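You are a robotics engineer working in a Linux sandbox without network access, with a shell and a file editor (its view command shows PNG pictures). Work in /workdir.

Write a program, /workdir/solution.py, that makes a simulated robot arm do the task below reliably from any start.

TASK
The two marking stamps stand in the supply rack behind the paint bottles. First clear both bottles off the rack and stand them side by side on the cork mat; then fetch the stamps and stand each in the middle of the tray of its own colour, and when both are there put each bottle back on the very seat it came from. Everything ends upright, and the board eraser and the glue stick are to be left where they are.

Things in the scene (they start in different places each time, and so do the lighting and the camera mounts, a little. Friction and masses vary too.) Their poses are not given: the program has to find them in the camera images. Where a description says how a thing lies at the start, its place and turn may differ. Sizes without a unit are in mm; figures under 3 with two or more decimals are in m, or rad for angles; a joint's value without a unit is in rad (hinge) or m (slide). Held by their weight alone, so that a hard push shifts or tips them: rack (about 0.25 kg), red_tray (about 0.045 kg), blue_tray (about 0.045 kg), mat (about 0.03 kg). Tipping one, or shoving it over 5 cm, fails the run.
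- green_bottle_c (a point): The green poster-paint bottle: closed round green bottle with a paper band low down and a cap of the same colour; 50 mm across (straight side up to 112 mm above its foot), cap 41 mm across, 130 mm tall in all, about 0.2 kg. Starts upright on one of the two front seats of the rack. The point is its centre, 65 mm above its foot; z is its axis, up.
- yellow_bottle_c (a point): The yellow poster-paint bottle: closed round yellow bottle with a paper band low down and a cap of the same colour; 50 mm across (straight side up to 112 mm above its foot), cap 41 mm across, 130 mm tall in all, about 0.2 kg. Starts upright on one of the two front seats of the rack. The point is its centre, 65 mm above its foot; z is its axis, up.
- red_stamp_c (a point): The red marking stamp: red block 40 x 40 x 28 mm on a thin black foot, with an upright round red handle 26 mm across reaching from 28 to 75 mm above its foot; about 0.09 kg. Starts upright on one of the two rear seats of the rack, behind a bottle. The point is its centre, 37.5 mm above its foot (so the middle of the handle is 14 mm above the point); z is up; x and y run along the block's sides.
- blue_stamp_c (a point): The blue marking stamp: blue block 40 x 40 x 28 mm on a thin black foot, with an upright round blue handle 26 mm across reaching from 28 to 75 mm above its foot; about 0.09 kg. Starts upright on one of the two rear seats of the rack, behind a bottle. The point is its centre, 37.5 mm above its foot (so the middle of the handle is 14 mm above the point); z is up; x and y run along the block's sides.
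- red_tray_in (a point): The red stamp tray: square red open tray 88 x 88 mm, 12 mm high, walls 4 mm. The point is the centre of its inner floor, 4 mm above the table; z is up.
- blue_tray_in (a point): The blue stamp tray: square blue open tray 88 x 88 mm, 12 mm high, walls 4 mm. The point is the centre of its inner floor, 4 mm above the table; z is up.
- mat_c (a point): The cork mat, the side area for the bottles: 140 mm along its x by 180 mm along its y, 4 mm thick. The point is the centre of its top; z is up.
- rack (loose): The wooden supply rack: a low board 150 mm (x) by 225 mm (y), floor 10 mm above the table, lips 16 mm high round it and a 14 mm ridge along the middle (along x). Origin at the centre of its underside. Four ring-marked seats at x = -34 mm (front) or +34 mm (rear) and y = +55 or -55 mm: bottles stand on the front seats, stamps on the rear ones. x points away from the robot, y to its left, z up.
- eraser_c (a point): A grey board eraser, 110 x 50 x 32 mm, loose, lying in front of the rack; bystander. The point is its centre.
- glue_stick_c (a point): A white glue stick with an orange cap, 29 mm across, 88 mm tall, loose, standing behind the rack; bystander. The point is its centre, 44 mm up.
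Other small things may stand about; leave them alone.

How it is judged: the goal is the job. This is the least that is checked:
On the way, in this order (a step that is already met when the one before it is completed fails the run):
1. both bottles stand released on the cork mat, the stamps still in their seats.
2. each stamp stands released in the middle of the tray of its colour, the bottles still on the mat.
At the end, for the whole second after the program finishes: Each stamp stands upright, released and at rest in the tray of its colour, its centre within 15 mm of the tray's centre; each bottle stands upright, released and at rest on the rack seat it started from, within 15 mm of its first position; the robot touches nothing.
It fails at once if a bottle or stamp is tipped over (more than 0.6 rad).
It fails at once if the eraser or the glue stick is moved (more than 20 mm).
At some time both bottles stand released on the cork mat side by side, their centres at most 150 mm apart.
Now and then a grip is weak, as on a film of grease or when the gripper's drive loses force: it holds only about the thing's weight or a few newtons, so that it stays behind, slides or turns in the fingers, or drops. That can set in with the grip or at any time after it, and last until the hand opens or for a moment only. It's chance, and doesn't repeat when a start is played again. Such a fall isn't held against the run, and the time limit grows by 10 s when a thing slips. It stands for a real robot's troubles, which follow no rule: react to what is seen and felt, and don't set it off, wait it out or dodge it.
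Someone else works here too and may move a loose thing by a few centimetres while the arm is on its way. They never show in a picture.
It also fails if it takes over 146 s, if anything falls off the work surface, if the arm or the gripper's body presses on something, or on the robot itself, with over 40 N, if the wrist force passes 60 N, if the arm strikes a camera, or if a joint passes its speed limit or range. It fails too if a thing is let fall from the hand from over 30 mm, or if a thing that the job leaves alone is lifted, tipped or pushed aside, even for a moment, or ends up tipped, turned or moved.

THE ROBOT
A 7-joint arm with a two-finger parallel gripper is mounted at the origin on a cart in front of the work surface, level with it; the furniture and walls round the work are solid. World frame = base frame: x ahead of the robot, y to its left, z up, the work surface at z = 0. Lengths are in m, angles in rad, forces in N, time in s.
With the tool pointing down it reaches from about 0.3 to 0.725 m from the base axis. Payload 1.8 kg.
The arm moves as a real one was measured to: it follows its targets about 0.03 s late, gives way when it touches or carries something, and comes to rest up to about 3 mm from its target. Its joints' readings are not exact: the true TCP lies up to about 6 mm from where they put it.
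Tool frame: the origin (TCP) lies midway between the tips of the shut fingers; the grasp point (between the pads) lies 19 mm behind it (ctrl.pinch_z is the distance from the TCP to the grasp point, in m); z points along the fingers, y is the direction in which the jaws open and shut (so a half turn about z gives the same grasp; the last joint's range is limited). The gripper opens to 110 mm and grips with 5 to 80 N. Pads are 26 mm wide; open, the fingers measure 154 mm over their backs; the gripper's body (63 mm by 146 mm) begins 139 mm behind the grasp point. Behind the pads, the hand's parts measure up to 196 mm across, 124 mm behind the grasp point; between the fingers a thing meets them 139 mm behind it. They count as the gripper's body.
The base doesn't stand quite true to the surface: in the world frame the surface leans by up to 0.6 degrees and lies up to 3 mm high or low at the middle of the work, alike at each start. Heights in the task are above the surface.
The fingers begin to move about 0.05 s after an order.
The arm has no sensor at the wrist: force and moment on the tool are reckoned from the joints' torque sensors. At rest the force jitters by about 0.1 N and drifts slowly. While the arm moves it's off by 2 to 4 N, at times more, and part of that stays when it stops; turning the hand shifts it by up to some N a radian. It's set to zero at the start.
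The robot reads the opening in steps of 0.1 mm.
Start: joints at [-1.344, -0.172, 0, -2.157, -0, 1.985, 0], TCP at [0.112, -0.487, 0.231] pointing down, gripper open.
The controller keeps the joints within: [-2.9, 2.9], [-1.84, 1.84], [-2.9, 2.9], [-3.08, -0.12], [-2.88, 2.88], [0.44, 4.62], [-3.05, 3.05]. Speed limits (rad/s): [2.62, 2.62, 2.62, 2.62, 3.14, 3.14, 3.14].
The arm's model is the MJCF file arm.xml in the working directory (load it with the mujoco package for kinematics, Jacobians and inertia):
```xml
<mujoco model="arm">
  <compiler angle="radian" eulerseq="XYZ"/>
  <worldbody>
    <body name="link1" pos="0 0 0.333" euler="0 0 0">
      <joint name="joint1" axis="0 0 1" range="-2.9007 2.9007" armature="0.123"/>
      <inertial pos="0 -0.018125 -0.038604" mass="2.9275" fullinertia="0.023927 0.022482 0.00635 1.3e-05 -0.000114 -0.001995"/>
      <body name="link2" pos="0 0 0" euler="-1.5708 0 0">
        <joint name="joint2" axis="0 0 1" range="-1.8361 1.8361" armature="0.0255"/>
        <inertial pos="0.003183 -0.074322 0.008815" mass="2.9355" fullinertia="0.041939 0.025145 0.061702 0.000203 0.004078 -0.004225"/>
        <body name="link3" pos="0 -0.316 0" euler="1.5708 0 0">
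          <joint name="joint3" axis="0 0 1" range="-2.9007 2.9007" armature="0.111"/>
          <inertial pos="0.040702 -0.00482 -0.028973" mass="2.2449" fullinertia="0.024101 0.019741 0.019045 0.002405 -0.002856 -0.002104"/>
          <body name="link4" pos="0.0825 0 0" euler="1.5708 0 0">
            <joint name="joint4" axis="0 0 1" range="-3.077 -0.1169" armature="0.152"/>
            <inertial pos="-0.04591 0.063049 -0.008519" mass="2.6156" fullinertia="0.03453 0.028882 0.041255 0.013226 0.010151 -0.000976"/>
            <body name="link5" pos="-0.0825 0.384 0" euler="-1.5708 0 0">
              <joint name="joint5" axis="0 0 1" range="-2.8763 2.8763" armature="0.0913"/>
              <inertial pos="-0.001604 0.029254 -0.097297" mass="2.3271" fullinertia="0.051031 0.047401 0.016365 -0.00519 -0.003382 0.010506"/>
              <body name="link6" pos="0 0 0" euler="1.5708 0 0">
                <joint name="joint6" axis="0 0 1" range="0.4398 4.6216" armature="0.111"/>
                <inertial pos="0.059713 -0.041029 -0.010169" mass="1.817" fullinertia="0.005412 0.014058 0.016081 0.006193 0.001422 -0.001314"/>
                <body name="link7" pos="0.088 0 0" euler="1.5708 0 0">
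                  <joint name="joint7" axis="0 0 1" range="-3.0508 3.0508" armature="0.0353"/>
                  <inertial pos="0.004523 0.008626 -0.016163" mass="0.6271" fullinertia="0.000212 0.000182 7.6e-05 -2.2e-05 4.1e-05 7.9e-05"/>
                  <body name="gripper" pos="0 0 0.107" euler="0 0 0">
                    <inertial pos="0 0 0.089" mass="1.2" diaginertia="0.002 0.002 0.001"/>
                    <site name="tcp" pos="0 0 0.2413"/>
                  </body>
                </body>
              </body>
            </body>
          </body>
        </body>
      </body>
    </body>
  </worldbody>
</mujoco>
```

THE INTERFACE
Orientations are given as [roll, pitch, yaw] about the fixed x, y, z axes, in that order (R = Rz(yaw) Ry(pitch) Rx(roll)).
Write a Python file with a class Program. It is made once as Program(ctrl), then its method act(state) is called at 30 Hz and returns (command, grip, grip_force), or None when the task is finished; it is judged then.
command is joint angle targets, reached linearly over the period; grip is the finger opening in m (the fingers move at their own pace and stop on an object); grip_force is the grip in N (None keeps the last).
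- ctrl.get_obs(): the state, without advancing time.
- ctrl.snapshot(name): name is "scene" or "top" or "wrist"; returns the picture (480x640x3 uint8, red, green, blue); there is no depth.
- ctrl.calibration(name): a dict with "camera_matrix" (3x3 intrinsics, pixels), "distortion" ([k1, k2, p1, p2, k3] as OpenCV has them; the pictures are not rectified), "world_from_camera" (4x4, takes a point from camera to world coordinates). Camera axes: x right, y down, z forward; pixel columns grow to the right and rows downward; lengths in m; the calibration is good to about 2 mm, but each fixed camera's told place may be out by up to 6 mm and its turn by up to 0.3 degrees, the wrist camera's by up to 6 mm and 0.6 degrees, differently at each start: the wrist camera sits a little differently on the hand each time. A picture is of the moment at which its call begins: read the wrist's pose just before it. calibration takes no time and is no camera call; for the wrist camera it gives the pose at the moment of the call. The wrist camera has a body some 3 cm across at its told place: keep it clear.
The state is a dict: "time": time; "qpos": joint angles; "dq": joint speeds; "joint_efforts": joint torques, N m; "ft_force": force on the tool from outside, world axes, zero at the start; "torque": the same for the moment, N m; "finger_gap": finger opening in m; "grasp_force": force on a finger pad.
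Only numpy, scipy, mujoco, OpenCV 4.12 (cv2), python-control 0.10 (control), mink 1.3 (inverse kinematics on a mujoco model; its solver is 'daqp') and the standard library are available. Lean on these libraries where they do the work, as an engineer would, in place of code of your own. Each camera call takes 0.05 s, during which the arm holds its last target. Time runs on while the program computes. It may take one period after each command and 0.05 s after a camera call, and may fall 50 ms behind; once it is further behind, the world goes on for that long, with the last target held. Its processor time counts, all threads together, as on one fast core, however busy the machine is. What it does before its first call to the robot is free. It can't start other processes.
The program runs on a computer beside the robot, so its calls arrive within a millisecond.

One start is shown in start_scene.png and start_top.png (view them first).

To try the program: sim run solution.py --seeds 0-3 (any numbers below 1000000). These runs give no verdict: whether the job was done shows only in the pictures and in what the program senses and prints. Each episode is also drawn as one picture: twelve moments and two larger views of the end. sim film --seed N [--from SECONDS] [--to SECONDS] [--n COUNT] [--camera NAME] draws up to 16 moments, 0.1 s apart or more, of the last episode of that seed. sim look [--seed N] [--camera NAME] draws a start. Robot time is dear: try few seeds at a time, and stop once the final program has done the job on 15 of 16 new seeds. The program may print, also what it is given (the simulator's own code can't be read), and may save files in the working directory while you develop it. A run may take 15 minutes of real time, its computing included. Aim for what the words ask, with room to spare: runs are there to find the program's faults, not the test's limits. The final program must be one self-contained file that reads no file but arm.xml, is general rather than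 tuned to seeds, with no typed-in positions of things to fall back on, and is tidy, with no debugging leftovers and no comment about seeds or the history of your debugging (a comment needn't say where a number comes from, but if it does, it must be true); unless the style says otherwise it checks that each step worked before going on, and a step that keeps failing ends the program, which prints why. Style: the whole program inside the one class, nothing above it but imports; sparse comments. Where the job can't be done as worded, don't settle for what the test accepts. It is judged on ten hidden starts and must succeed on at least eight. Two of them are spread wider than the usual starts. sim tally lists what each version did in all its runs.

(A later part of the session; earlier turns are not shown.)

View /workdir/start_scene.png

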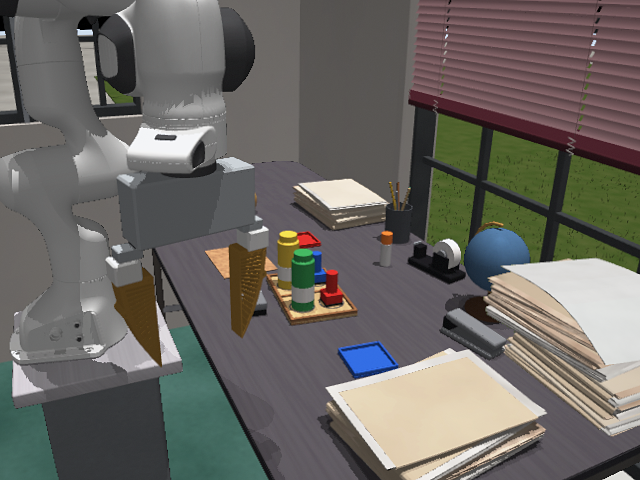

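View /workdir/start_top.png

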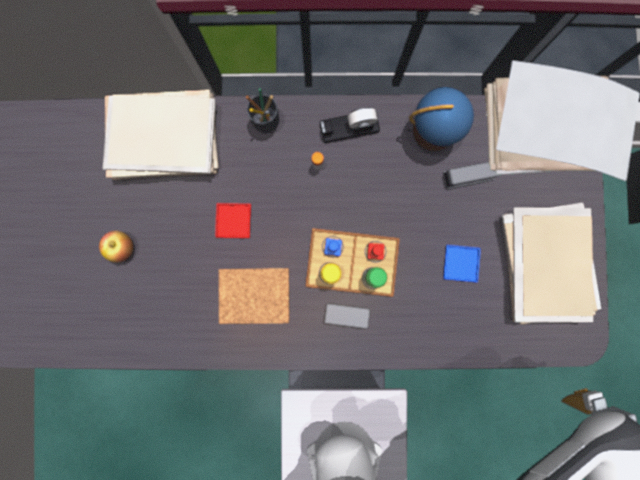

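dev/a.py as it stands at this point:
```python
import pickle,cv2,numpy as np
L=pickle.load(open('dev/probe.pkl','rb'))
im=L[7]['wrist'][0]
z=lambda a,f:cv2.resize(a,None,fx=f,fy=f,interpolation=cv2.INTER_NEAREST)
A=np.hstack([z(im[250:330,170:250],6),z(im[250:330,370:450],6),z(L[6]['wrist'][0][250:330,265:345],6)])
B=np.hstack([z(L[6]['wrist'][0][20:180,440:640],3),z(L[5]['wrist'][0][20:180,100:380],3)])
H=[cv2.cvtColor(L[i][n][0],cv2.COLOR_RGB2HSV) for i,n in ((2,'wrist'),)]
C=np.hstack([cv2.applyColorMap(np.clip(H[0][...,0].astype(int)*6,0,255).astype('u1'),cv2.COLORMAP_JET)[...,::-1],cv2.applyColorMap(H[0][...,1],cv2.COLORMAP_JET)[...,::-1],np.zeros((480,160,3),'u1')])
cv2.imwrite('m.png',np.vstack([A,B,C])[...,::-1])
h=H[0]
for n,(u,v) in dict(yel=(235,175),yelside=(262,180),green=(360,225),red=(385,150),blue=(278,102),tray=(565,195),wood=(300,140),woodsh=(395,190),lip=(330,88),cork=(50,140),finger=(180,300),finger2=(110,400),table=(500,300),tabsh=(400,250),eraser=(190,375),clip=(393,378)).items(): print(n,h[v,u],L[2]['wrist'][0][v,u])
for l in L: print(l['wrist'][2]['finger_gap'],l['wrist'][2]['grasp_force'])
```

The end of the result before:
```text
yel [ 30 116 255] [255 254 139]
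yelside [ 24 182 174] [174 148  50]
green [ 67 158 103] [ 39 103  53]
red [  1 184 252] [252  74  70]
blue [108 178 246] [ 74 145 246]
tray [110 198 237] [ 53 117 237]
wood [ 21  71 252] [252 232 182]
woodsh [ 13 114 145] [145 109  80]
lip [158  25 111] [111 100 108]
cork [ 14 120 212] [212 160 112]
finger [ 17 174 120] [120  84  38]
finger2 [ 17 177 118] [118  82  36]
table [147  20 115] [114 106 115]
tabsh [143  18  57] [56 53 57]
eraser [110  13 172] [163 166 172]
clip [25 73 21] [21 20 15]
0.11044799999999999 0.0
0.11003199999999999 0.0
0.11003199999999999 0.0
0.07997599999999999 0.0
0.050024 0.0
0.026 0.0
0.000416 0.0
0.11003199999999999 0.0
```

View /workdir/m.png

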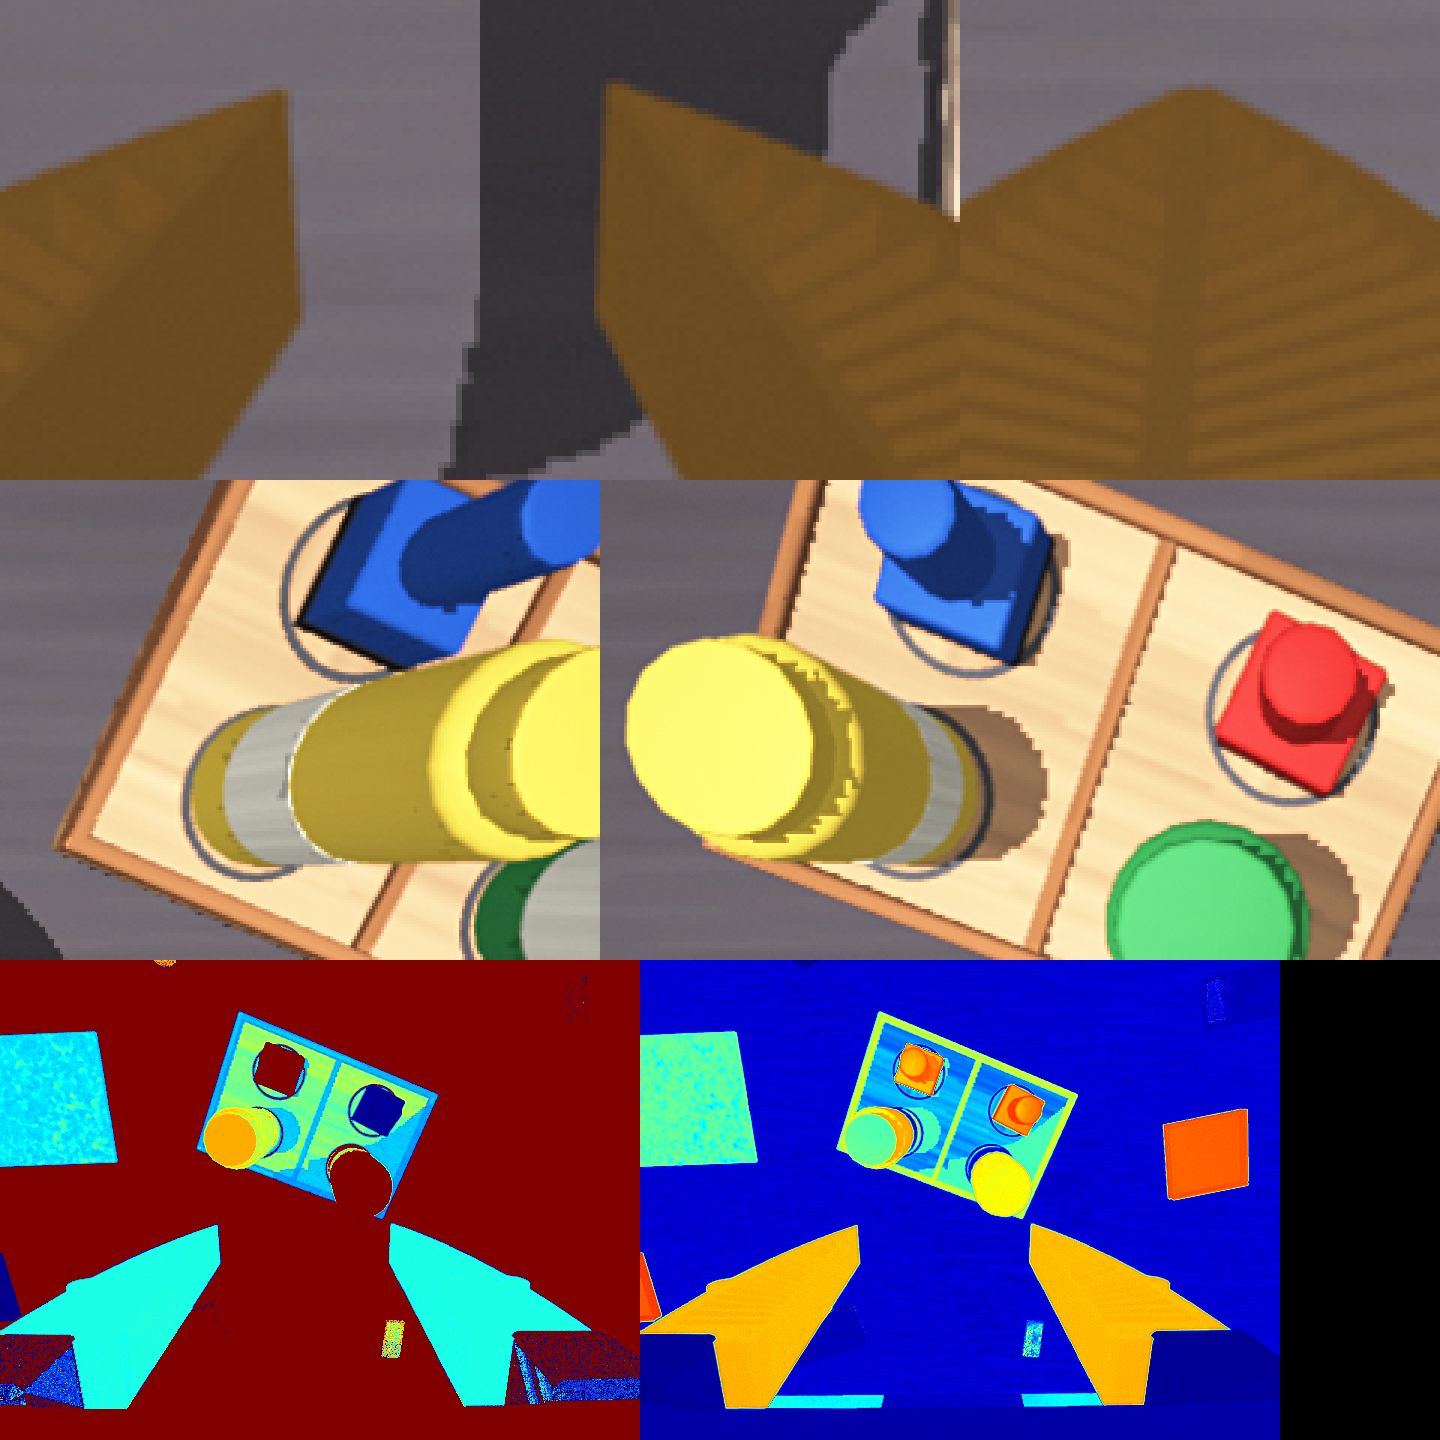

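```bash
cd /workdir; cat > solution.py <<'E'
import itertools
from types import SimpleNamespace

import cv2
import mink
import mujoco
import numpy as np
from scipy.optimize import least_squares, minimize
from scipy.spatial.transform import Rotation, Slerp


class Program:
    """Parks the bottles on the mat, stands the stamps in their trays, puts the bottles back.

    A thing's pose is [x, y, z, yaw, tilt_x, tilt_y] of the middle of its underside.
    Every action is a generator that yields once per control period.
    """

    class Failed(Exception):
        """A step did not work and may be tried again."""

    DT = 1 / 30
    BOTTLES = ("green bottle", "yellow bottle")
    STAMPS = ("red stamp", "blue stamp")
    BASES = ("rack", "mat", "red tray", "blue tray")
    REACH = (0.29, 0.73)
    OPEN = 0.11
    GRIP_FORCE = 30.0
    HOVER = 0.175       # fingertip height that clears everything in the work area
    CARRY = 0.028       # foot height in transit, so low that a dropped thing lands standing
    BITE = 0.022        # overlap of pad and thing, so short that a slide shows in the finger gap
    LEG = 0.2           # longest carry between two looks
    TOLERANCE = 0.008
    TRIES = 5

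    def __init__(self, ctrl):
        self.ctrl = ctrl
        model = mujoco.MjModel.from_xml_path("arm.xml")
        self.measured = mink.Configuration(model)
        self.planned = mink.Configuration(model)
        self.reach_task = mink.FrameTask("tcp", "site", position_cost=1.0, orientation_cost=0.3)
        self.elbow_task = mink.PostureTask(model, cost=[0, 0, 0.01, 0, 0, 0, 0])
        self.elbow_task.set_target(np.zeros(7))
        self.limits = [mink.ConfigurationLimit(model, min_distance_from_limits=0.03)]
        self.things = self.describe_things()
        self.level = 0.0
        self.grip = self.OPEN
        self.held = None
        self.in_hand = None
        self.steps = self.job()

    def act(self, state):
        self.state = state
        try:
            next(self.steps)
        except StopIteration:
            return None
        except self.Failed as why:
            print(f"Giving up: {why}")
            return None
        return self.planned.q, self.grip, self.GRIP_FORCE

    # ---- the job ----

    def job(self):
        self.planned.update(self.state["qpos"])
        self.calibrate_wrist_camera()
        self.find_layout()
        yield from self.measure_rack()

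        mat, rack = self.things["mat"], self.things["rack"]
        seats = {name: ("rack", self.seat(name)) for name in self.BOTTLES}
        near, far = sorted(self.BOTTLES, key=lambda name: self.apart(self.things[name].pose, mat.pose))
        spots = sorted(((0.0, y) for y in (-0.052, 0.052)),
                       key=lambda spot: -self.apart(self.point_on("mat", spot), rack.pose))
        trays = {name: (self.things[name].colour + " tray", (0.0, 0.0)) for name in self.STAMPS}

        yield from self.arrange({near: ("mat", spots[0]), far: ("mat", spots[1])})
        yield from self.arrange(trays)
        yield from self.arrange({far: seats[far], near: seats[near]})
        print("Done: stamps in their trays, bottles back on their seats.")

    def arrange(self, goals):
        """Moves things until each has been seen standing at its goal."""
        tries = dict.fromkeys(goals, 0)
        while waiting := [name for name in goals if not self.is_at(name, *goals[name])]:
            name = waiting[0]
            if tries[name] == self.TRIES:
                raise self.Failed(f"the {name} is not on the {goals[name][0]} after {self.TRIES} tries")
            tries[name] += 1
            try:
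                yield from self.pick(name)
                yield from self.carry(*goals[name])
                yield from self.set_down()
            except self.Failed as why:
                print(f"{self.state['time']:.1f} s, {name}: {why}")
                if self.held:
                    yield from self.set_down()
            yield from self.rise()
            yield from self.inspect(name)

    def is_at(self, name, base, spot):
        pose = self.things[name].pose
        return self.apart(pose, self.point_on(base, spot)) < self.TOLERANCE and self.tilt(pose) < 0.15

    def measure_rack(self):
        """The rack's apparent size gives the height of the surface as the arm reckons it."""
        rack = self.things["rack"]
        yield from self.travel(self.point_on("rack", (-0.06, 0.0)), rack.pose[3])
        view = self.look()
        pose, quality = self.fit(view, "rack", rack.pose, (0, 1, 2, 3))
        if quality < 0.7 or abs(pose[2]) > 0.025:
            raise self.Failed("the wrist camera does not confirm the rack")
        self.level = pose[2]
        for thing in self.things.values():
            thing.pose[2] += self.level
        self.track(view)

    def seat(self, name):
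        return -0.034, np.copysign(0.055, self.local("rack", self.things[name].pose)[1])

    def pick(self, name):
        thing = self.things[name]
        yaw = self.grasp_yaw(name)
        self.grip = thing.width + 0.032
        yield from self.travel(thing.pose, yaw)
        self.look()
        for depth in (-0.02, self.BITE):
            for _ in range(4):
                top = thing.pose[2] + (thing.height if depth < 0 else thing.shoulder)
                target = np.r_[self.grasp_point(name)[:2], top - depth]
                if self.apart(target, self.tcp()) > 0.012:
                    yield from self.travel(target, yaw)
                elif (yield from self.move(target, yaw, speed=0.14, stop=self.bump(12.0))):
                    raise self.Failed("the fingers met something on the way down")
                if name not in self.look().seen:
                    raise self.Failed("not in sight under the hand")
                if self.apart(self.grasp_point(name), self.tcp()) < 0.0035:
                    break
            else:
                raise self.Failed("could not line up the fingers")

        yield from self.set_fingers(0.0)
        if abs(self.state["finger_gap"] - thing.width) > 0.005:
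            yield from self.set_fingers(thing.width + 0.032)
            raise self.Failed("the fingers did not close on it")
        self.held, self.held_gap = name, self.state["finger_gap"]
        self.in_hand = np.linalg.inv(self.tool()) @ self.frame(thing.pose)
        self.in_hand[1, 3] = 0.0

    def grasp_point(self, name):
        thing = self.things[name]
        return (self.frame(thing.pose) @ [0, 0, thing.shoulder - self.BITE / 2, 1])[:3]

    def grasp_yaw(self, name):
        """The turn nearest to that of the base below which keeps the open fingers clear of the neighbours."""
        pose = self.things[name].pose
        base = self.base_under(pose)
        square = self.wrap(self.things[base].pose[3], np.pi if base in ("rack", "mat") else np.pi / 2) if base else 0.0

        def room(yaw):
            jaw = np.array([-np.sin(yaw), np.cos(yaw)]) * (self.things[name].width / 2 + 0.027)
            return min(self.apart(pose[:2] + side * jaw, self.things[other].pose) - self.things[other].width / 2
                       for other in self.BOTTLES + self.STAMPS if other != name for side in (-1, 1))

        return max(square + np.arange(-4, 5) * np.pi / 8,
                   key=lambda yaw: min(room(yaw), 0.028) - 0.002 * abs(yaw - square))

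    def carry(self, base, spot):
        name = self.held
        thing = self.things[name]
        yield from self.move_held(thing.pose, self.level + self.CARRY)
        for _ in range(10):
            view = self.look()
            self.check_held(view)
            goal = self.point_on(base, spot)
            distance = self.apart(goal, thing.pose)
            if distance < 0.003:
                if base not in view.seen:
                    raise self.Failed(f"the {base} is not in sight")
                return
            route, height = self.route(name, goal)
            if abs(height - thing.pose[2]) > 0.02:
                yield from self.move_held(thing.pose, height)
            legs = int(np.ceil(distance / self.LEG))
            if name in self.STAMPS:
                turn = self.wrap(self.things[base].pose[3] - thing.pose[3], np.pi / 2)
            else:
                turn = self.wrap(self.things[base].pose[3] - self.yaw(), np.pi)
            yield from self.move_held(route[:len(route) // legs], height, turn / legs)
        raise self.Failed(f"could not line it up over the {base}")

    def move_held(self, route, height, turn=0.0):
        """Takes the held thing's foot along a route; stops at once if the grip changes."""
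        route = np.atleast_2d(route)[:, :2]
        offset = Rotation.from_euler("z", turn).apply(self.tcp() - self.held_pose()[:3])
        points = np.c_[route, np.full(len(route), height)] + offset
        if (yield from self.move(points, self.yaw() + turn, speed=0.15, stop=self.slipping)):
            raise self.Failed("it slipped")

    def slipping(self):
        return (abs(self.state["finger_gap"] - self.held_gap) > 0.0015
                or self.state["grasp_force"] < 0.4 * self.GRIP_FORCE)

    def check_held(self, view):
        expected = self.held_pose()
        pose, quality = self.fit(view, self.held, expected, (0, 1, 2))
        if self.slipping() or quality < 0.75 or np.linalg.norm(pose[:3] - expected[:3]) > 0.009:
            raise self.Failed("it shifted in the fingers")

    def set_down(self):
        """Lowers the held thing until it stands, then lets go."""
        thing = self.things[self.held]
        if self.state["finger_gap"] > 0.01:
            pose = self.held_pose()
            drop = pose[2] - self.floor(pose)
            touch = self.bump(6.0)
            if not (yield from self.move(self.tcp() - [0, 0, drop - 0.007], speed=0.1, stop=touch, rest=0)):
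                yield from self.move(self.tcp(self.planned) - [0, 0, 0.014], speed=0.02, stop=touch, rest=0)
        thing.pose = self.held_pose()
        thing.pose[2], thing.pose[4:] = self.floor(thing.pose), 0.0
        self.held = None
        yield from self.set_fingers(thing.width + 0.028)

    def inspect(self, name):
        """Finds where a thing that was let go really stands."""
        thing = self.things[name]
        view = self.look()
        if name in self.STAMPS and self.base_under(thing.pose, 0.02) == thing.colour + " tray":
            # Only from the side does a stamp stand out against its own tray.
            side = np.copysign(0.24, thing.pose[1])
            yield from self.travel(self.within_reach(thing.pose[:2] - [0.05, side]), 0.0)
            view = self.look()
        if name not in view.seen:
            raise self.Failed(f"the {name} is not seen standing")

    # ---- motion ----

    def tool(self, configuration=None):
        if configuration is None:
            configuration = self.measured
            configuration.update(self.state["qpos"])
        return configuration.get_transform_frame_to_world("tcp", "site").as_matrix()

    def tcp(self, configuration=None):
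        return self.tool(configuration)[:3, 3]

    def yaw(self):
        tool = self.tool(self.planned)
        return np.arctan2(-tool[0, 1], -tool[1, 1]) * -1

    def aim(self, position, rotation):
        self.reach_task.set_target(mink.SE3.from_rotation_and_translation(
            mink.SO3.from_matrix(rotation.as_matrix()), position))
        before = self.planned.q
        for _ in range(2):
            velocity = mink.solve_ik(self.planned, [self.reach_task, self.elbow_task], self.DT, "daqp",
                                     damping=1e-6, limits=self.limits)
            self.planned.integrate_inplace(velocity, self.DT)
        step = self.planned.q - before
        self.planned.update(before + step / max(1.0, np.abs(step).max() / (2.0 * self.DT)))

    def move(self, points, yaw=None, speed=0.4, stop=None, rest=5):
        """Follows a polyline with smooth speed ramps; returns True if `stop` cut the move short."""
        start = self.tool(self.planned)
        points = np.vstack([start[:3, 3], points])
        arc = np.r_[0, np.cumsum(np.linalg.norm(np.diff(points, axis=0), axis=1) + 1e-9)]
        turns = Rotation.concatenate([Rotation.from_matrix(start[:3, :3]),
                                      Rotation.from_euler("xyz", [np.pi, 0, self.yaw() if yaw is None else yaw])])
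        slerp = Slerp([0, 1], turns)
        cruise = max(arc[-1] / speed, (turns[0].inv() * turns[1]).magnitude() / 1.2, 0.15)
        ramp = np.hanning(int(min(cruise, 0.2 + speed) / self.DT) + 3)
        pace = np.convolve(np.ones(int(np.ceil(cruise / self.DT))), ramp[1:-1])
        for share in np.r_[np.minimum(np.cumsum(pace) / pace.sum(), 1.0), np.ones(rest)]:
            self.aim(np.array([np.interp(share * arc[-1], arc, axis) for axis in points.T]), slerp(share))
            yield
            if stop and stop():
                yield from self.wait(0.1)
                return True
        return False

    def travel(self, place, yaw):
        yield from self.rise()
        yield from self.move(np.r_[place[:2], self.level + self.HOVER], yaw)

    def rise(self):
        position = self.tcp(self.planned)
        if position[2] < self.level + self.HOVER - 0.02:
            yield from self.move(np.r_[position[:2], self.level + self.HOVER], speed=0.25, rest=3)

    def bump(self, newtons):
        """A test for an upward push on the hand, beyond what the sensor reads now."""
        bias = self.state["ft_force"][2]
        return lambda: self.state["ft_force"][2] - bias > newtons

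    def wait(self, seconds):
        for _ in range(round(seconds / self.DT)):
            yield

    def set_fingers(self, opening):
        self.grip = opening
        yield from self.wait(0.2)
        for _ in range(45):
            gap = self.state["finger_gap"]
            yield from self.wait(2 * self.DT)
            if abs(self.state["finger_gap"] - gap) < 0.0003:
                return

    def within_reach(self, place):
        radius = np.linalg.norm(place)
        return place * np.clip(radius, self.REACH[0] + 0.02, self.REACH[1] - 0.04) / radius

    def route(self, name, goal):
        """The best of a fan of Bezier curves to the goal, and the foot height to take it at."""
        start = self.things[name].pose[:2]
        chord = goal[:2] - start
        length = np.linalg.norm(chord)
        along = chord / length
        across = np.array([-along[1], along[0]])
        bends = np.array([a * along + b * across for a in (-0.25, 0.0, 0.25) for b in np.linspace(-0.8, 0.8, 13)])
        bends *= min(length * 1.5, 0.3)
        first, second = np.repeat(bends, len(bends), axis=0), np.tile(bends, (len(bends), 1))
        t = np.linspace(0, 1, 48)[:, None]
        curves = start + t * chord + 3 * t * (1 - t) * ((1 - t) * first[:, None] + t * second[:, None])

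        cells = np.clip(np.rint(self.to_map(curves)).astype(int), 0, np.array(self.clutter.shape[::-1]) - 1)
        room = self.clutter[cells[..., 1], cells[..., 0]]
        for other in self.BOTTLES + self.STAMPS:
            if other != name:
                radius = 0.04 if other in self.BOTTLES else 0.028
                room = np.minimum(room, np.linalg.norm(curves - self.things[other].pose[:2], axis=-1) - radius)
        room = room - 0.028
        radius = np.linalg.norm(curves, axis=-1)
        penalty = (np.maximum(0, 1 - room / 0.035) ** 2 * 4
                   + 200 * np.maximum(0, np.maximum(self.REACH[0] - radius, radius - self.REACH[1])))
        for tray in self.BASES[2:]:
            penalty += 0.7 * (np.linalg.norm(curves - self.things[tray].pose[:2], axis=-1) < 0.08)
        cost = (np.linalg.norm(np.diff(curves, axis=1), axis=-1) * (1 + penalty[:, 1:])).sum(axis=1)
        clear = room.min(axis=1) > min(0.012, room[0, 0] - 0.002, room[0, -1] - 0.002)
        best = np.argmin(cost + 10 * ~clear)
        return curves[best], self.level + (self.CARRY if clear[best] else self.HOVER - 0.015)

    # ---- geometry ----

    @staticmethod
    def describe_things():
        """Each thing's coloured body as convex parts, with the sizes needed to handle it."""
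        def box(x, y, low, high):
            return np.array(list(itertools.product((-x / 2, x / 2), (-y / 2, y / 2), (low, high))))

        def drum(width, low, high):
            return np.array([(width / 2 * np.cos(a), width / 2 * np.sin(a), z)
                             for a in np.arange(24) * np.pi / 12 for z in (low, high)])

        def base(colour, x, y, height, floor):
            parts = [box(x, y, 0, height)]
            return SimpleNamespace(colour=colour, parts=parts, solid=parts, free=(0, 1, 3), pose=None,
                                   half=np.array([x, y]) / 2, floor=floor)

        things = {"rack": base("wood", 0.15, 0.225, 0.016, 0.01), "mat": base("wood", 0.14, 0.18, 0.004, 0.004)}
        for colour in ("red", "blue"):
            things[colour + " tray"] = base(colour, 0.088, 0.088, 0.012, 0.004)
        for colour in ("green", "yellow"):
            cap = drum(0.041, 0.112, 0.13)
            things[colour + " bottle"] = SimpleNamespace(
                colour=colour, parts=[drum(0.05, 0.056, 0.112), cap], solid=[drum(0.05, 0, 0.112), cap],
                free=(0, 1), pose=None, width=0.05, shoulder=0.112, height=0.13)
        for colour in ("red", "blue"):
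            parts = [box(0.04, 0.04, 0.003, 0.028), drum(0.026, 0.028, 0.075)]
            things[colour + " stamp"] = SimpleNamespace(
                colour=colour, parts=parts, solid=parts, free=(0, 1, 3), pose=None,
                width=0.026, shoulder=0.075, height=0.075)
        return things

    @staticmethod
    def frame(pose):
        cos, sin = np.cos(pose[3]), np.sin(pose[3])
        frame = np.eye(4)
        frame[:3, :3] = cv2.Rodrigues(np.array([pose[4], pose[5], 0.0]))[0] @ [[cos, -sin, 0], [sin, cos, 0], [0, 0, 1]]
        frame[:3, 3] = pose[:3]
        return frame

    @staticmethod
    def unframe(frame):
        lean = Rotation.align_vectors([frame[:3, 2]], [[0, 0, 1]])[0]
        spin = lean.as_matrix().T @ frame[:3, :3]
        return np.r_[frame[:3, 3], np.arctan2(spin[1, 0], spin[0, 0]), lean.as_rotvec()[:2]]

    @staticmethod
    def apart(a, b):
        return np.hypot(a[0] - b[0], a[1] - b[1])

    @staticmethod
    def tilt(pose):
        return np.hypot(pose[4], pose[5])

    @staticmethod
    def wrap(angle, period):
        return (angle + period / 2) % period - period / 2

    @staticmethod
    def to_map(place):
        """Column and row in the 4 mm map of the surface."""
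        return (place + [0.0, 0.8]) / 0.004

    def point_on(self, base, spot):
        return (self.frame(self.things[base].pose) @ [*spot, 0, 1])[:2]

    def local(self, base, place):
        pose = self.things[base].pose
        return (place[:2] - pose[:2]) @ self.frame(pose)[:2, :2]

    def base_under(self, place, margin=0.0):
        for base in self.BASES:
            thing = self.things[base]
            if thing.pose is not None and np.all(np.abs(self.local(base, place)) < thing.half + margin):
                return base
        return None

    def floor(self, place):
        base = self.base_under(place)
        return self.level + (self.things[base].floor if base else 0.0)

    def held_pose(self):
        return self.unframe(self.tool() @ self.in_hand)

    # ---- vision ----

    def photograph(self, camera):
        self.state = self.ctrl.get_obs()
        calibration = self.ctrl.calibration(camera)
        matrix = np.array(calibration["camera_matrix"])
        image = cv2.undistort(self.ctrl.snapshot(camera), matrix, np.array(calibration["distortion"]))
        hsv = cv2.cvtColor(image, cv2.COLOR_RGB2HSV)
        hue, saturation, value = cv2.split(hsv)
        red, green, blue = cv2.split(image.astype(np.int16))
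        lit = value > 35
        masks = {"red": lit & ((hue < 6) | (hue > 172)) & (saturation > 115),
                 "blue": lit & (hue > 98) & (hue < 122) & (saturation > 115),
                 "green": lit & (hue > 50) & (hue < 79) & (saturation > 90),
                 "yellow": lit & (hue > 20) & (hue < 40) & (2 * green - red - blue > 0.28 * value)}
        masks["wood"] = lit & (hue > 5) & (hue < 33) & (saturation > 55) & ~masks["yellow"]
        return SimpleNamespace(matrix=matrix, pose=np.array(calibration["world_from_camera"]), image=image,
                               hsv=hsv, masks=masks, hidden=np.zeros(hue.shape, np.uint8), seen=set())

    @staticmethod
    def project(view, points):
        local = (points - view.pose[:3, 3]) @ view.pose[:3, :3]
        return local[:, :2] / np.maximum(local[:, 2:], 0.02) * view.matrix.diagonal()[:2] + view.matrix[:2, 2]

    @staticmethod
    def unproject(view, pixel, height):
        ray = view.pose[:3, :3] @ np.linalg.solve(view.matrix, [*pixel, 1.0])
        return view.pose[:3, 3] + ray * (height - view.pose[2, 3]) / ray[2]

    def outline(self, view, parts, frame):
        return [self.project(view, part @ frame[:3, :3].T + frame[:3, 3]) for part in parts]

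    @staticmethod
    def paint(canvas, outlines):
        for pixels in outlines:
            cv2.fillConvexPoly(canvas, cv2.convexHull(np.rint(pixels * 16).astype(np.int32)), 1, shift=4)
        return canvas

    def calibrate_wrist_camera(self):
        """Corrects the told mount so that the fingertips' corners appear where they are."""
        view = self.photograph("wrist")
        told = np.linalg.inv(self.tool()) @ view.pose
        corners = np.array([[0.013, side * self.state["finger_gap"] / 2, 0.0] for side in (-1, 1)])
        view.pose = told
        found = []
        for side, pixel in zip((1, -1), self.project(view, corners)):
            origin = np.rint(pixel).astype(int) - 28
            patch = view.image[origin[1]:origin[1] + 56, origin[0]:origin[0] + 56]
            patch = cv2.cvtColor(cv2.resize(patch, None, fx=4, fy=4), cv2.COLOR_RGB2HSV)
            finger = cv2.morphologyEx(cv2.inRange(patch, (10, 100, 30), (30, 255, 255)), cv2.MORPH_OPEN, np.ones((3, 3)))
            pixels = (np.argwhere(finger)[:, ::-1] + 0.5) / 4 - 0.5 + origin
            if len(pixels) < 1000:
                raise self.Failed("the wrist camera does not show the fingertips")
            tip = pixels[np.argmax(pixels @ [side, -1])]
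            edge = pixels[np.abs(pixels[:, 1] - tip[1] - 3) < 1, 0]
            found.append([side * np.max(side * edge), pixels[:, 1].min() - 0.4])

        def mount(change):
            shift = np.eye(4)
            shift[:3, :3], shift[:3, 3] = Rotation.from_rotvec(change[3:]).as_matrix(), change[:3]
            return told @ shift

        def misfit(change):
            view.pose = mount(change)
            return np.r_[(self.project(view, corners) - found).ravel() / 0.4, change[:3] / 0.004, change[3:] / 0.005]

        self.mount = mount(least_squares(misfit, np.zeros(6)).x)

    def find_layout(self):
        """Finds everything in the top picture while the arm is out of the way."""
        view = self.photograph("top")
        wood = view.masks["wood"]
        view.masks["wood"] = np.any(list(view.masks.values()), axis=0)
        for name in ("rack", "red tray", "blue tray", "mat") + self.BOTTLES + self.STAMPS:
            thing = self.things[name]
            if name in self.BASES:
                guesses = [pose for pose in self.blobs(view, name) if not self.base_under(pose)]
            else:
                x = -0.034 if name in self.BOTTLES else 0.034
                rack = self.things["rack"]
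                guesses = [np.r_[self.point_on("rack", (x, y)), rack.floor, rack.pose[3:]] for y in (-0.055, 0.055)]
            fits = [self.fit(view, name, guess, thing.free) for guess in guesses]
            thing.pose, quality = max(fits, key=lambda fit: fit[1], default=(None, 0.0))
            if quality < 0.35:
                raise self.Failed(f"the {name} is not in the top picture")
            view.masks["wood"] = wood
        self.map_clutter(view)

    def map_clutter(self, view):
        """Distance from each place on the surface to the nearest thing that is no part of the job."""
        known = np.zeros_like(view.hidden)
        for thing in self.things.values():
            self.paint(known, self.outline(view, thing.solid, self.frame(thing.pose)))
        known = cv2.dilate(known, np.ones((7, 7)))
        places = np.array([[0.3, -0.3, 0], [0.7, -0.3, 0], [0.7, 0.3, 0], [0.3, 0.3, 0]])
        warp = cv2.getPerspectiveTransform(np.float32(self.project(view, places)), np.float32(self.to_map(places[:, :2])))
        flat = cv2.warpPerspective(cv2.blur(view.image, (3, 3)), warp, (225, 400)).astype(float) + 1
        ratio = flat / np.median(flat[75:325, 60:190], axis=(0, 1))
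        shade = ratio.mean(axis=2)
        odd = (shade > 1.22) | (shade < 0.4) | (np.ptp(ratio, axis=2) > 0.3 * shade)
        odd &= cv2.warpPerspective(known, warp, (225, 400)) == 0
        odd = cv2.morphologyEx(odd.astype(np.uint8), cv2.MORPH_OPEN, np.ones((3, 3)))
        self.clutter = cv2.distanceTransform(1 - odd, cv2.DIST_L2, 5) * 0.004

    def blobs(self, view, name):
        """Upright poses suggested by patches of the thing's colour within the arm's reach."""
        thing = self.things[name]
        body = np.vstack(thing.parts)
        mask = cv2.morphologyEx(view.masks[thing.colour].astype(np.uint8), cv2.MORPH_OPEN, np.ones((3, 3)))
        poses = []
        for contour in cv2.findContours(mask, cv2.RETR_EXTERNAL, cv2.CHAIN_APPROX_SIMPLE)[0]:
            corners = np.array([self.unproject(view, pixel, self.level + body[:, 2].mean())[:2]
                                for pixel in cv2.boxPoints(cv2.minAreaRect(contour))])
            centre = corners.mean(axis=0)
            short, long = sorted(np.diff(corners[:3], axis=0), key=np.linalg.norm)
            share = np.linalg.norm(short) * np.linalg.norm(long) / np.ptp(body[:, :2], axis=0).prod()
            if 0.3 < share < 5 and centre[0] > 0.15 and np.linalg.norm(centre) < self.REACH[1] + 0.05:
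                height = self.level if name in self.BASES else self.floor(centre)
                poses.append(np.r_[centre, height, self.wrap(np.arctan2(-long[0], long[1]), np.pi), 0, 0])
        return poses

    def fit(self, view, name, guess, free):
        """Moves a thing's silhouette to cover the most of its colour and the least of anything else.

        Returns the pose and a quality from 0 to 1, which is 0 if too little is in sight to tell.
        """
        thing = self.things[name]
        free = list(free)
        pixels = np.vstack(self.outline(view, thing.parts, self.frame(guess)))
        size = np.ptp(pixels, axis=0).max()
        low, span = pixels.min(axis=0) - 0.35 * size, np.ptp(pixels, axis=0) + 0.7 * size
        zoom = 240 / span.max()
        shape = tuple(np.ceil(span * zoom).astype(int))

        def draw(parts, pose):
            outlines = self.outline(view, parts, self.frame(pose))
            return self.paint(np.zeros(shape[::-1], np.uint8), [(part - low) * zoom for part in outlines])

        def crop(mask):
            return cv2.warpAffine(mask.astype(np.float32), np.c_[np.eye(2), -low] * zoom, shape)

        own = crop(view.masks[thing.colour])
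        visible = crop(view.hidden == 0) > 0.99
        if np.count_nonzero(visible & (draw(thing.parts, guess) > 0)) < 50:
            return guess, 0.0
        for other_name, other in self.things.items():
            if other_name == name or other.pose is None:
                continue
            if other.colour == thing.colour:
                visible &= (cv2.dilate(draw(other.solid, other.pose), np.ones((5, 5))) == 0) | (own < 0.5)
            elif other_name not in self.BASES:
                visible &= (cv2.dilate(draw(other.solid, other.pose), np.ones((5, 5))) == 0) | (own > 0.5)
        weight = (2 * own - 1) * visible
        units = np.array([0.004, 0.004, 0.004, 0.1, 0.08, 0.08])[free]

        def posed(change):
            pose = guess.copy()
            pose[free] += change * units
            return pose

        def cost(change):
            silhouette = draw(thing.parts, posed(change))
            return 0.5 * change @ change - cv2.mean(weight, silhouette)[0] * cv2.countNonZero(silhouette)

        change = np.zeros(len(free))
        for step in (1.5, -0.5):
            simplex = change + np.vstack([np.zeros(len(free)), step * np.eye(len(free))])
            change = minimize(cost, change, method="Nelder-Mead",
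                              options=dict(initial_simplex=simplex, xatol=0.06, fatol=np.inf, maxfev=150)).x
        pose = posed(change)
        inside = draw(thing.parts, pose)
        rim = (cv2.dilate(inside, np.ones((15, 15))) > cv2.dilate(inside, np.ones((5, 5)))) & visible
        lining = (inside > cv2.erode(inside, np.ones((15, 15)))) & visible
        if np.count_nonzero(rim) < 200 or np.count_nonzero(lining) < 200:
            return guess, 0.0
        return pose, own[lining].mean() * (1 - own[rim].mean())

    def look(self):
        view = self.photograph("wrist")
        tool = self.tool()
        view.pose = tool @ self.mount
        half = self.state["finger_gap"] / 2 - 0.001
        finger = np.array([(x, half + y, z) for x in (-0.0145, 0.0145)
                           for y, z in ((0, 0.001), (0.006, 0.001), (0.03, -0.08), (0, -0.16), (0.08, -0.16))])
        palm = np.array([(x, y, -0.158) for x in (0.0, 0.034) for y in (-0.1, 0.1)])
        self.paint(view.hidden, self.outline(view, [finger, finger * [1, -1, 1], palm], tool))
        view.hidden[[0, 1, -2, -1]] = view.hidden[:, [0, 1, -2, -1]] = 1
        if self.held:
            self.things[self.held].pose = self.held_pose()
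        self.track(view)
        return view

    def track(self, view):
        """Updates every thing in sight; what stands on a base goes along with it."""
        for name, thing in self.things.items():
            pixel = self.project(view, self.frame(thing.pose)[None, :3, 3])[0]
            if name == self.held or not (0 < pixel[0] < 640 and 0 < pixel[1] < 440):
                continue
            pose, quality = self.fit(view, name, thing.pose, thing.free)
            if quality < 0.75:
                fits = [self.fit(view, name, guess, thing.free)
                        for guess in self.blobs(view, name) + [pose] if self.apart(guess, thing.pose) < 0.09]
                pose, quality = max(fits + [(pose, quality)], key=lambda fit: fit[1])
            if quality < 0.7:
                continue
            if name in self.BASES:
                pose[3] = thing.pose[3] + self.wrap(pose[3] - thing.pose[3], np.pi / 2)
                shift = self.frame(pose) @ np.linalg.inv(self.frame(thing.pose))
                for other in self.BOTTLES + self.STAMPS:
                    rider = self.things[other]
                    if other != self.held and self.base_under(rider.pose) == name:
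                        rider.pose = self.unframe(shift @ self.frame(rider.pose))
            thing.pose = pose
            view.seen.add(name)
E
sed -i 's/return np.arctan2(-tool\[0, 1\], -tool\[1, 1\]) \* -1/return np.arctan2(tool[0, 1], -tool[1, 1])/' solution.py
cat > dev/off.py <<'E'
import sys,pickle,cv2,numpy as np,time
sys.path.insert(0,'.')
from solution import Program
np.set_printoptions(precision=4,suppress=True,linewidth=160)
L=pickle.load(open('dev/probe.pkl','rb'))
class C:
    i=0
    def get_obs(s): return L[s.i]['wrist'][2]
    def calibration(s,n): return L[s.i][n][1]
    def snapshot(s,n): return L[s.i][n][0]
c=C(); P=Program(c)
of=P.fit
def fit(v,n,g,f):
    r=of(v,n,g,f); print('   ',n,r[0][:4],round(r[1],2)); return r
P.fit=fit
def overlay(v):
    im=v.image.copy(); im[v.hidden>0]//=2; im=cv2.resize(im,None,fx=1.5,fy=1.5)
    for t in P.things.values():
        for o in P.outline(v,t.parts,P.frame(t.pose)): cv2.polylines(im,[cv2.convexHull(np.int32(((o+.5)*1.5-.5)*16))],True,(0,255,255),1,cv2.LINE_AA,4)
    return im
P.calibrate_wrist_camera(); print(P.mount)
t=time.process_time(); P.find_layout(); print(time.process_time()-t)
I=[]
for c.i in (2,1,3,5,6,7):
    print(c.i);t=time.process_time(); v=P.look(); print(time.process_time()-t)
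    for n in ('rack','mat'): P.fit(v,n,P.things[n].pose,(0,1,2,3))
    I.append(overlay(v))
cv2.imwrite('m.png',np.vstack([np.hstack(I[i*2:i*2+2]) for i in range(3)])[...,::-1])
cv2.imwrite('c.png',cv2.resize(np.uint8(np.clip(P.clutter*3000,0,255)).T[::-1,::-1],None,fx=2,fy=2))
E
python dev/off.py
```

View /workdir/m.png

View /workdir/c.png

```text
[[-0.0043 -0.9738 -0.2274  0.0788]
 [ 1.     -0.0043 -0.0005  0.0083]
 [-0.0005 -0.2274  0.9738 -0.2187]
 [ 0.      0.      0.      1.    ]]
    rack [ 0.5943  0.3206  0.     -0.0002] 0.26
    rack [ 0.5717 -0.0062  0.     -0.3769] 0.97
    red tray [0.3703 0.4235 0.     0.0693] 0.92
    blue tray [ 0.5322 -0.2938  0.      0.1974] 0.93
    mat [0.5952 0.3139 0.     0.0261] 0.96
    green bottle [ 0.5192 -0.0456  0.01   -0.3769] 0.43
    green bottle [ 0.5603  0.0574  0.01   -0.3769] 0.0
    yellow bottle [ 0.5194 -0.0464  0.01   -0.3769] 0.67
    yellow bottle [ 0.5615  0.0575  0.01   -0.3769] 0.77
    red stamp [ 0.5831 -0.0725  0.01   -0.4688] 0.61
    red stamp [ 0.6235  0.0324  0.01   -0.3769] 0.0
    blue stamp [ 0.5831 -0.0699  0.01   -0.3769] 0.0
    blue stamp [ 0.6239  0.029   0.01   -0.3268] 0.42
0.25088530100000006
2
    rack [ 0.5721 -0.0065  0.     -0.377 ] 0.97
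    mat [0.5953 0.317  0.     0.038 ] 0.99
    blue tray [ 0.5346 -0.2947  0.      0.1851] 0.89
    green bottle [ 0.5201 -0.0465  0.01   -0.377 ] 0.87
    yellow bottle [ 0.5612  0.0576  0.01   -0.377 ] 0.87
    red stamp [ 0.5842 -0.0725  0.01   -0.461 ] 0.84
    blue stamp [ 0.6246  0.0296  0.01   -0.3742] 0.77
0.10569535400000007
    rack [ 0.5726 -0.0067 -0.0014 -0.3758] 0.98
    mat [0.5953 0.3167 0.0003 0.0337] 0.99
1
    rack [ 0.5725 -0.0076  0.     -0.3772] 0.97
    mat [0.5958 0.315  0.     0.0311] 0.98
    red tray [0.3697 0.4229 0.     0.0753] 0.95
    blue tray [ 0.5338 -0.2957  0.      0.1974] 0.92
    green bottle [ 0.5202 -0.0471  0.01   -0.3772] 0.76
    yellow bottle [ 0.5616  0.057   0.01   -0.3772] 0.85
    red stamp [ 0.5838 -0.0736  0.01   -0.4578] 0.81
    blue stamp [ 0.6247  0.0285  0.01   -0.3693] 0.69
    blue stamp [0.6248 0.0286 0.01   1.1931] 0.7
    blue stamp [ 0.6248  0.0284  0.01   -0.3834] 0.69
0.15996864099999986
    rack [ 0.5729 -0.0074 -0.001  -0.3785] 0.98
    mat [0.5959 0.3143 0.0012 0.0307] 0.97
3
    rack [ 0.5712 -0.0086  0.     -0.3726] 0.97
    blue tray [ 0.5338 -0.2957  0.      0.1974] 0.0
    blue tray [ 0.5016 -0.2946  0.     -0.0122] 0.0
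    blue tray [ 0.5338 -0.2957  0.      0.1974] 0.0
    green bottle [ 0.5202 -0.0483  0.01   -0.3726] 0.89
    yellow bottle [ 0.5609  0.0565  0.01   -0.3726] 0.87
    red stamp [ 0.5824 -0.0747  0.01   -0.4883] 0.84
    blue stamp [ 0.623   0.0281  0.01   -0.3293] 0.71
    blue stamp [0.6233 0.0281 0.01   1.2314] 0.7
    blue stamp [ 0.6233  0.0282  0.01   -0.3445] 0.7
0.12746247
    rack [ 0.5716 -0.0083 -0.0017 -0.3715] 0.98
    mat [0.5958 0.315  0.     0.0311] 0.0
5
    rack [ 0.5727 -0.0071  0.     -0.3745] 0.98
    blue tray [ 0.5344 -0.2956  0.      0.1946] 0.91
    green bottle [ 0.5201 -0.0475  0.01   -0.3745] 0.8
    yellow bottle [ 0.5616  0.0574  0.01   -0.3745] 0.88
    red stamp [ 0.5838 -0.0732  0.01   -0.4691] 0.83
    blue stamp [ 0.6248  0.029   0.01   -0.3892] 0.71
    blue stamp [ 0.6245  0.0286  0.01   -0.3949] 0.71
    blue stamp [ 0.6247  0.0287  0.01   -0.4071] 0.72
0.12130232800000007
    rack [ 0.5723 -0.0074  0.0004 -0.3732] 0.98
    mat [0.5948 0.3165 0.0004 0.0375] 0.99
6
    rack [ 0.5727 -0.0068  0.     -0.3767] 0.98
    mat [0.5958 0.3172 0.     0.0285] 0.99
    red tray [0.3684 0.4256 0.     0.0729] 0.98
    green bottle [ 0.52   -0.047   0.01   -0.3767] 0.0
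    green bottle [ 0.52   -0.047   0.01   -0.3767] 0.0
    yellow bottle [ 0.5617  0.0579  0.01   -0.3767] 0.94
    blue stamp [ 0.6244  0.0294  0.01   -0.335 ] 0.82
0.08388541400000005
    rack [ 0.5731 -0.0076 -0.003  -0.3751] 0.99
    mat [0.5955 0.3165 0.0022 0.0275] 0.98
7
    rack [ 0.5719 -0.0067  0.     -0.3743] 0.98
    blue tray [ 0.5333 -0.2959  0.      0.1981] 0.95
    green bottle [ 0.5198 -0.0452  0.01   -0.3743] 0.94
    red stamp [ 0.583  -0.0739  0.01   -0.4305] 0.79
0.0704640409999997
    rack [ 0.5722 -0.0054 -0.0028 -0.3746] 0.98
    mat [0.5958 0.3172 0.     0.0285] 0.0
```

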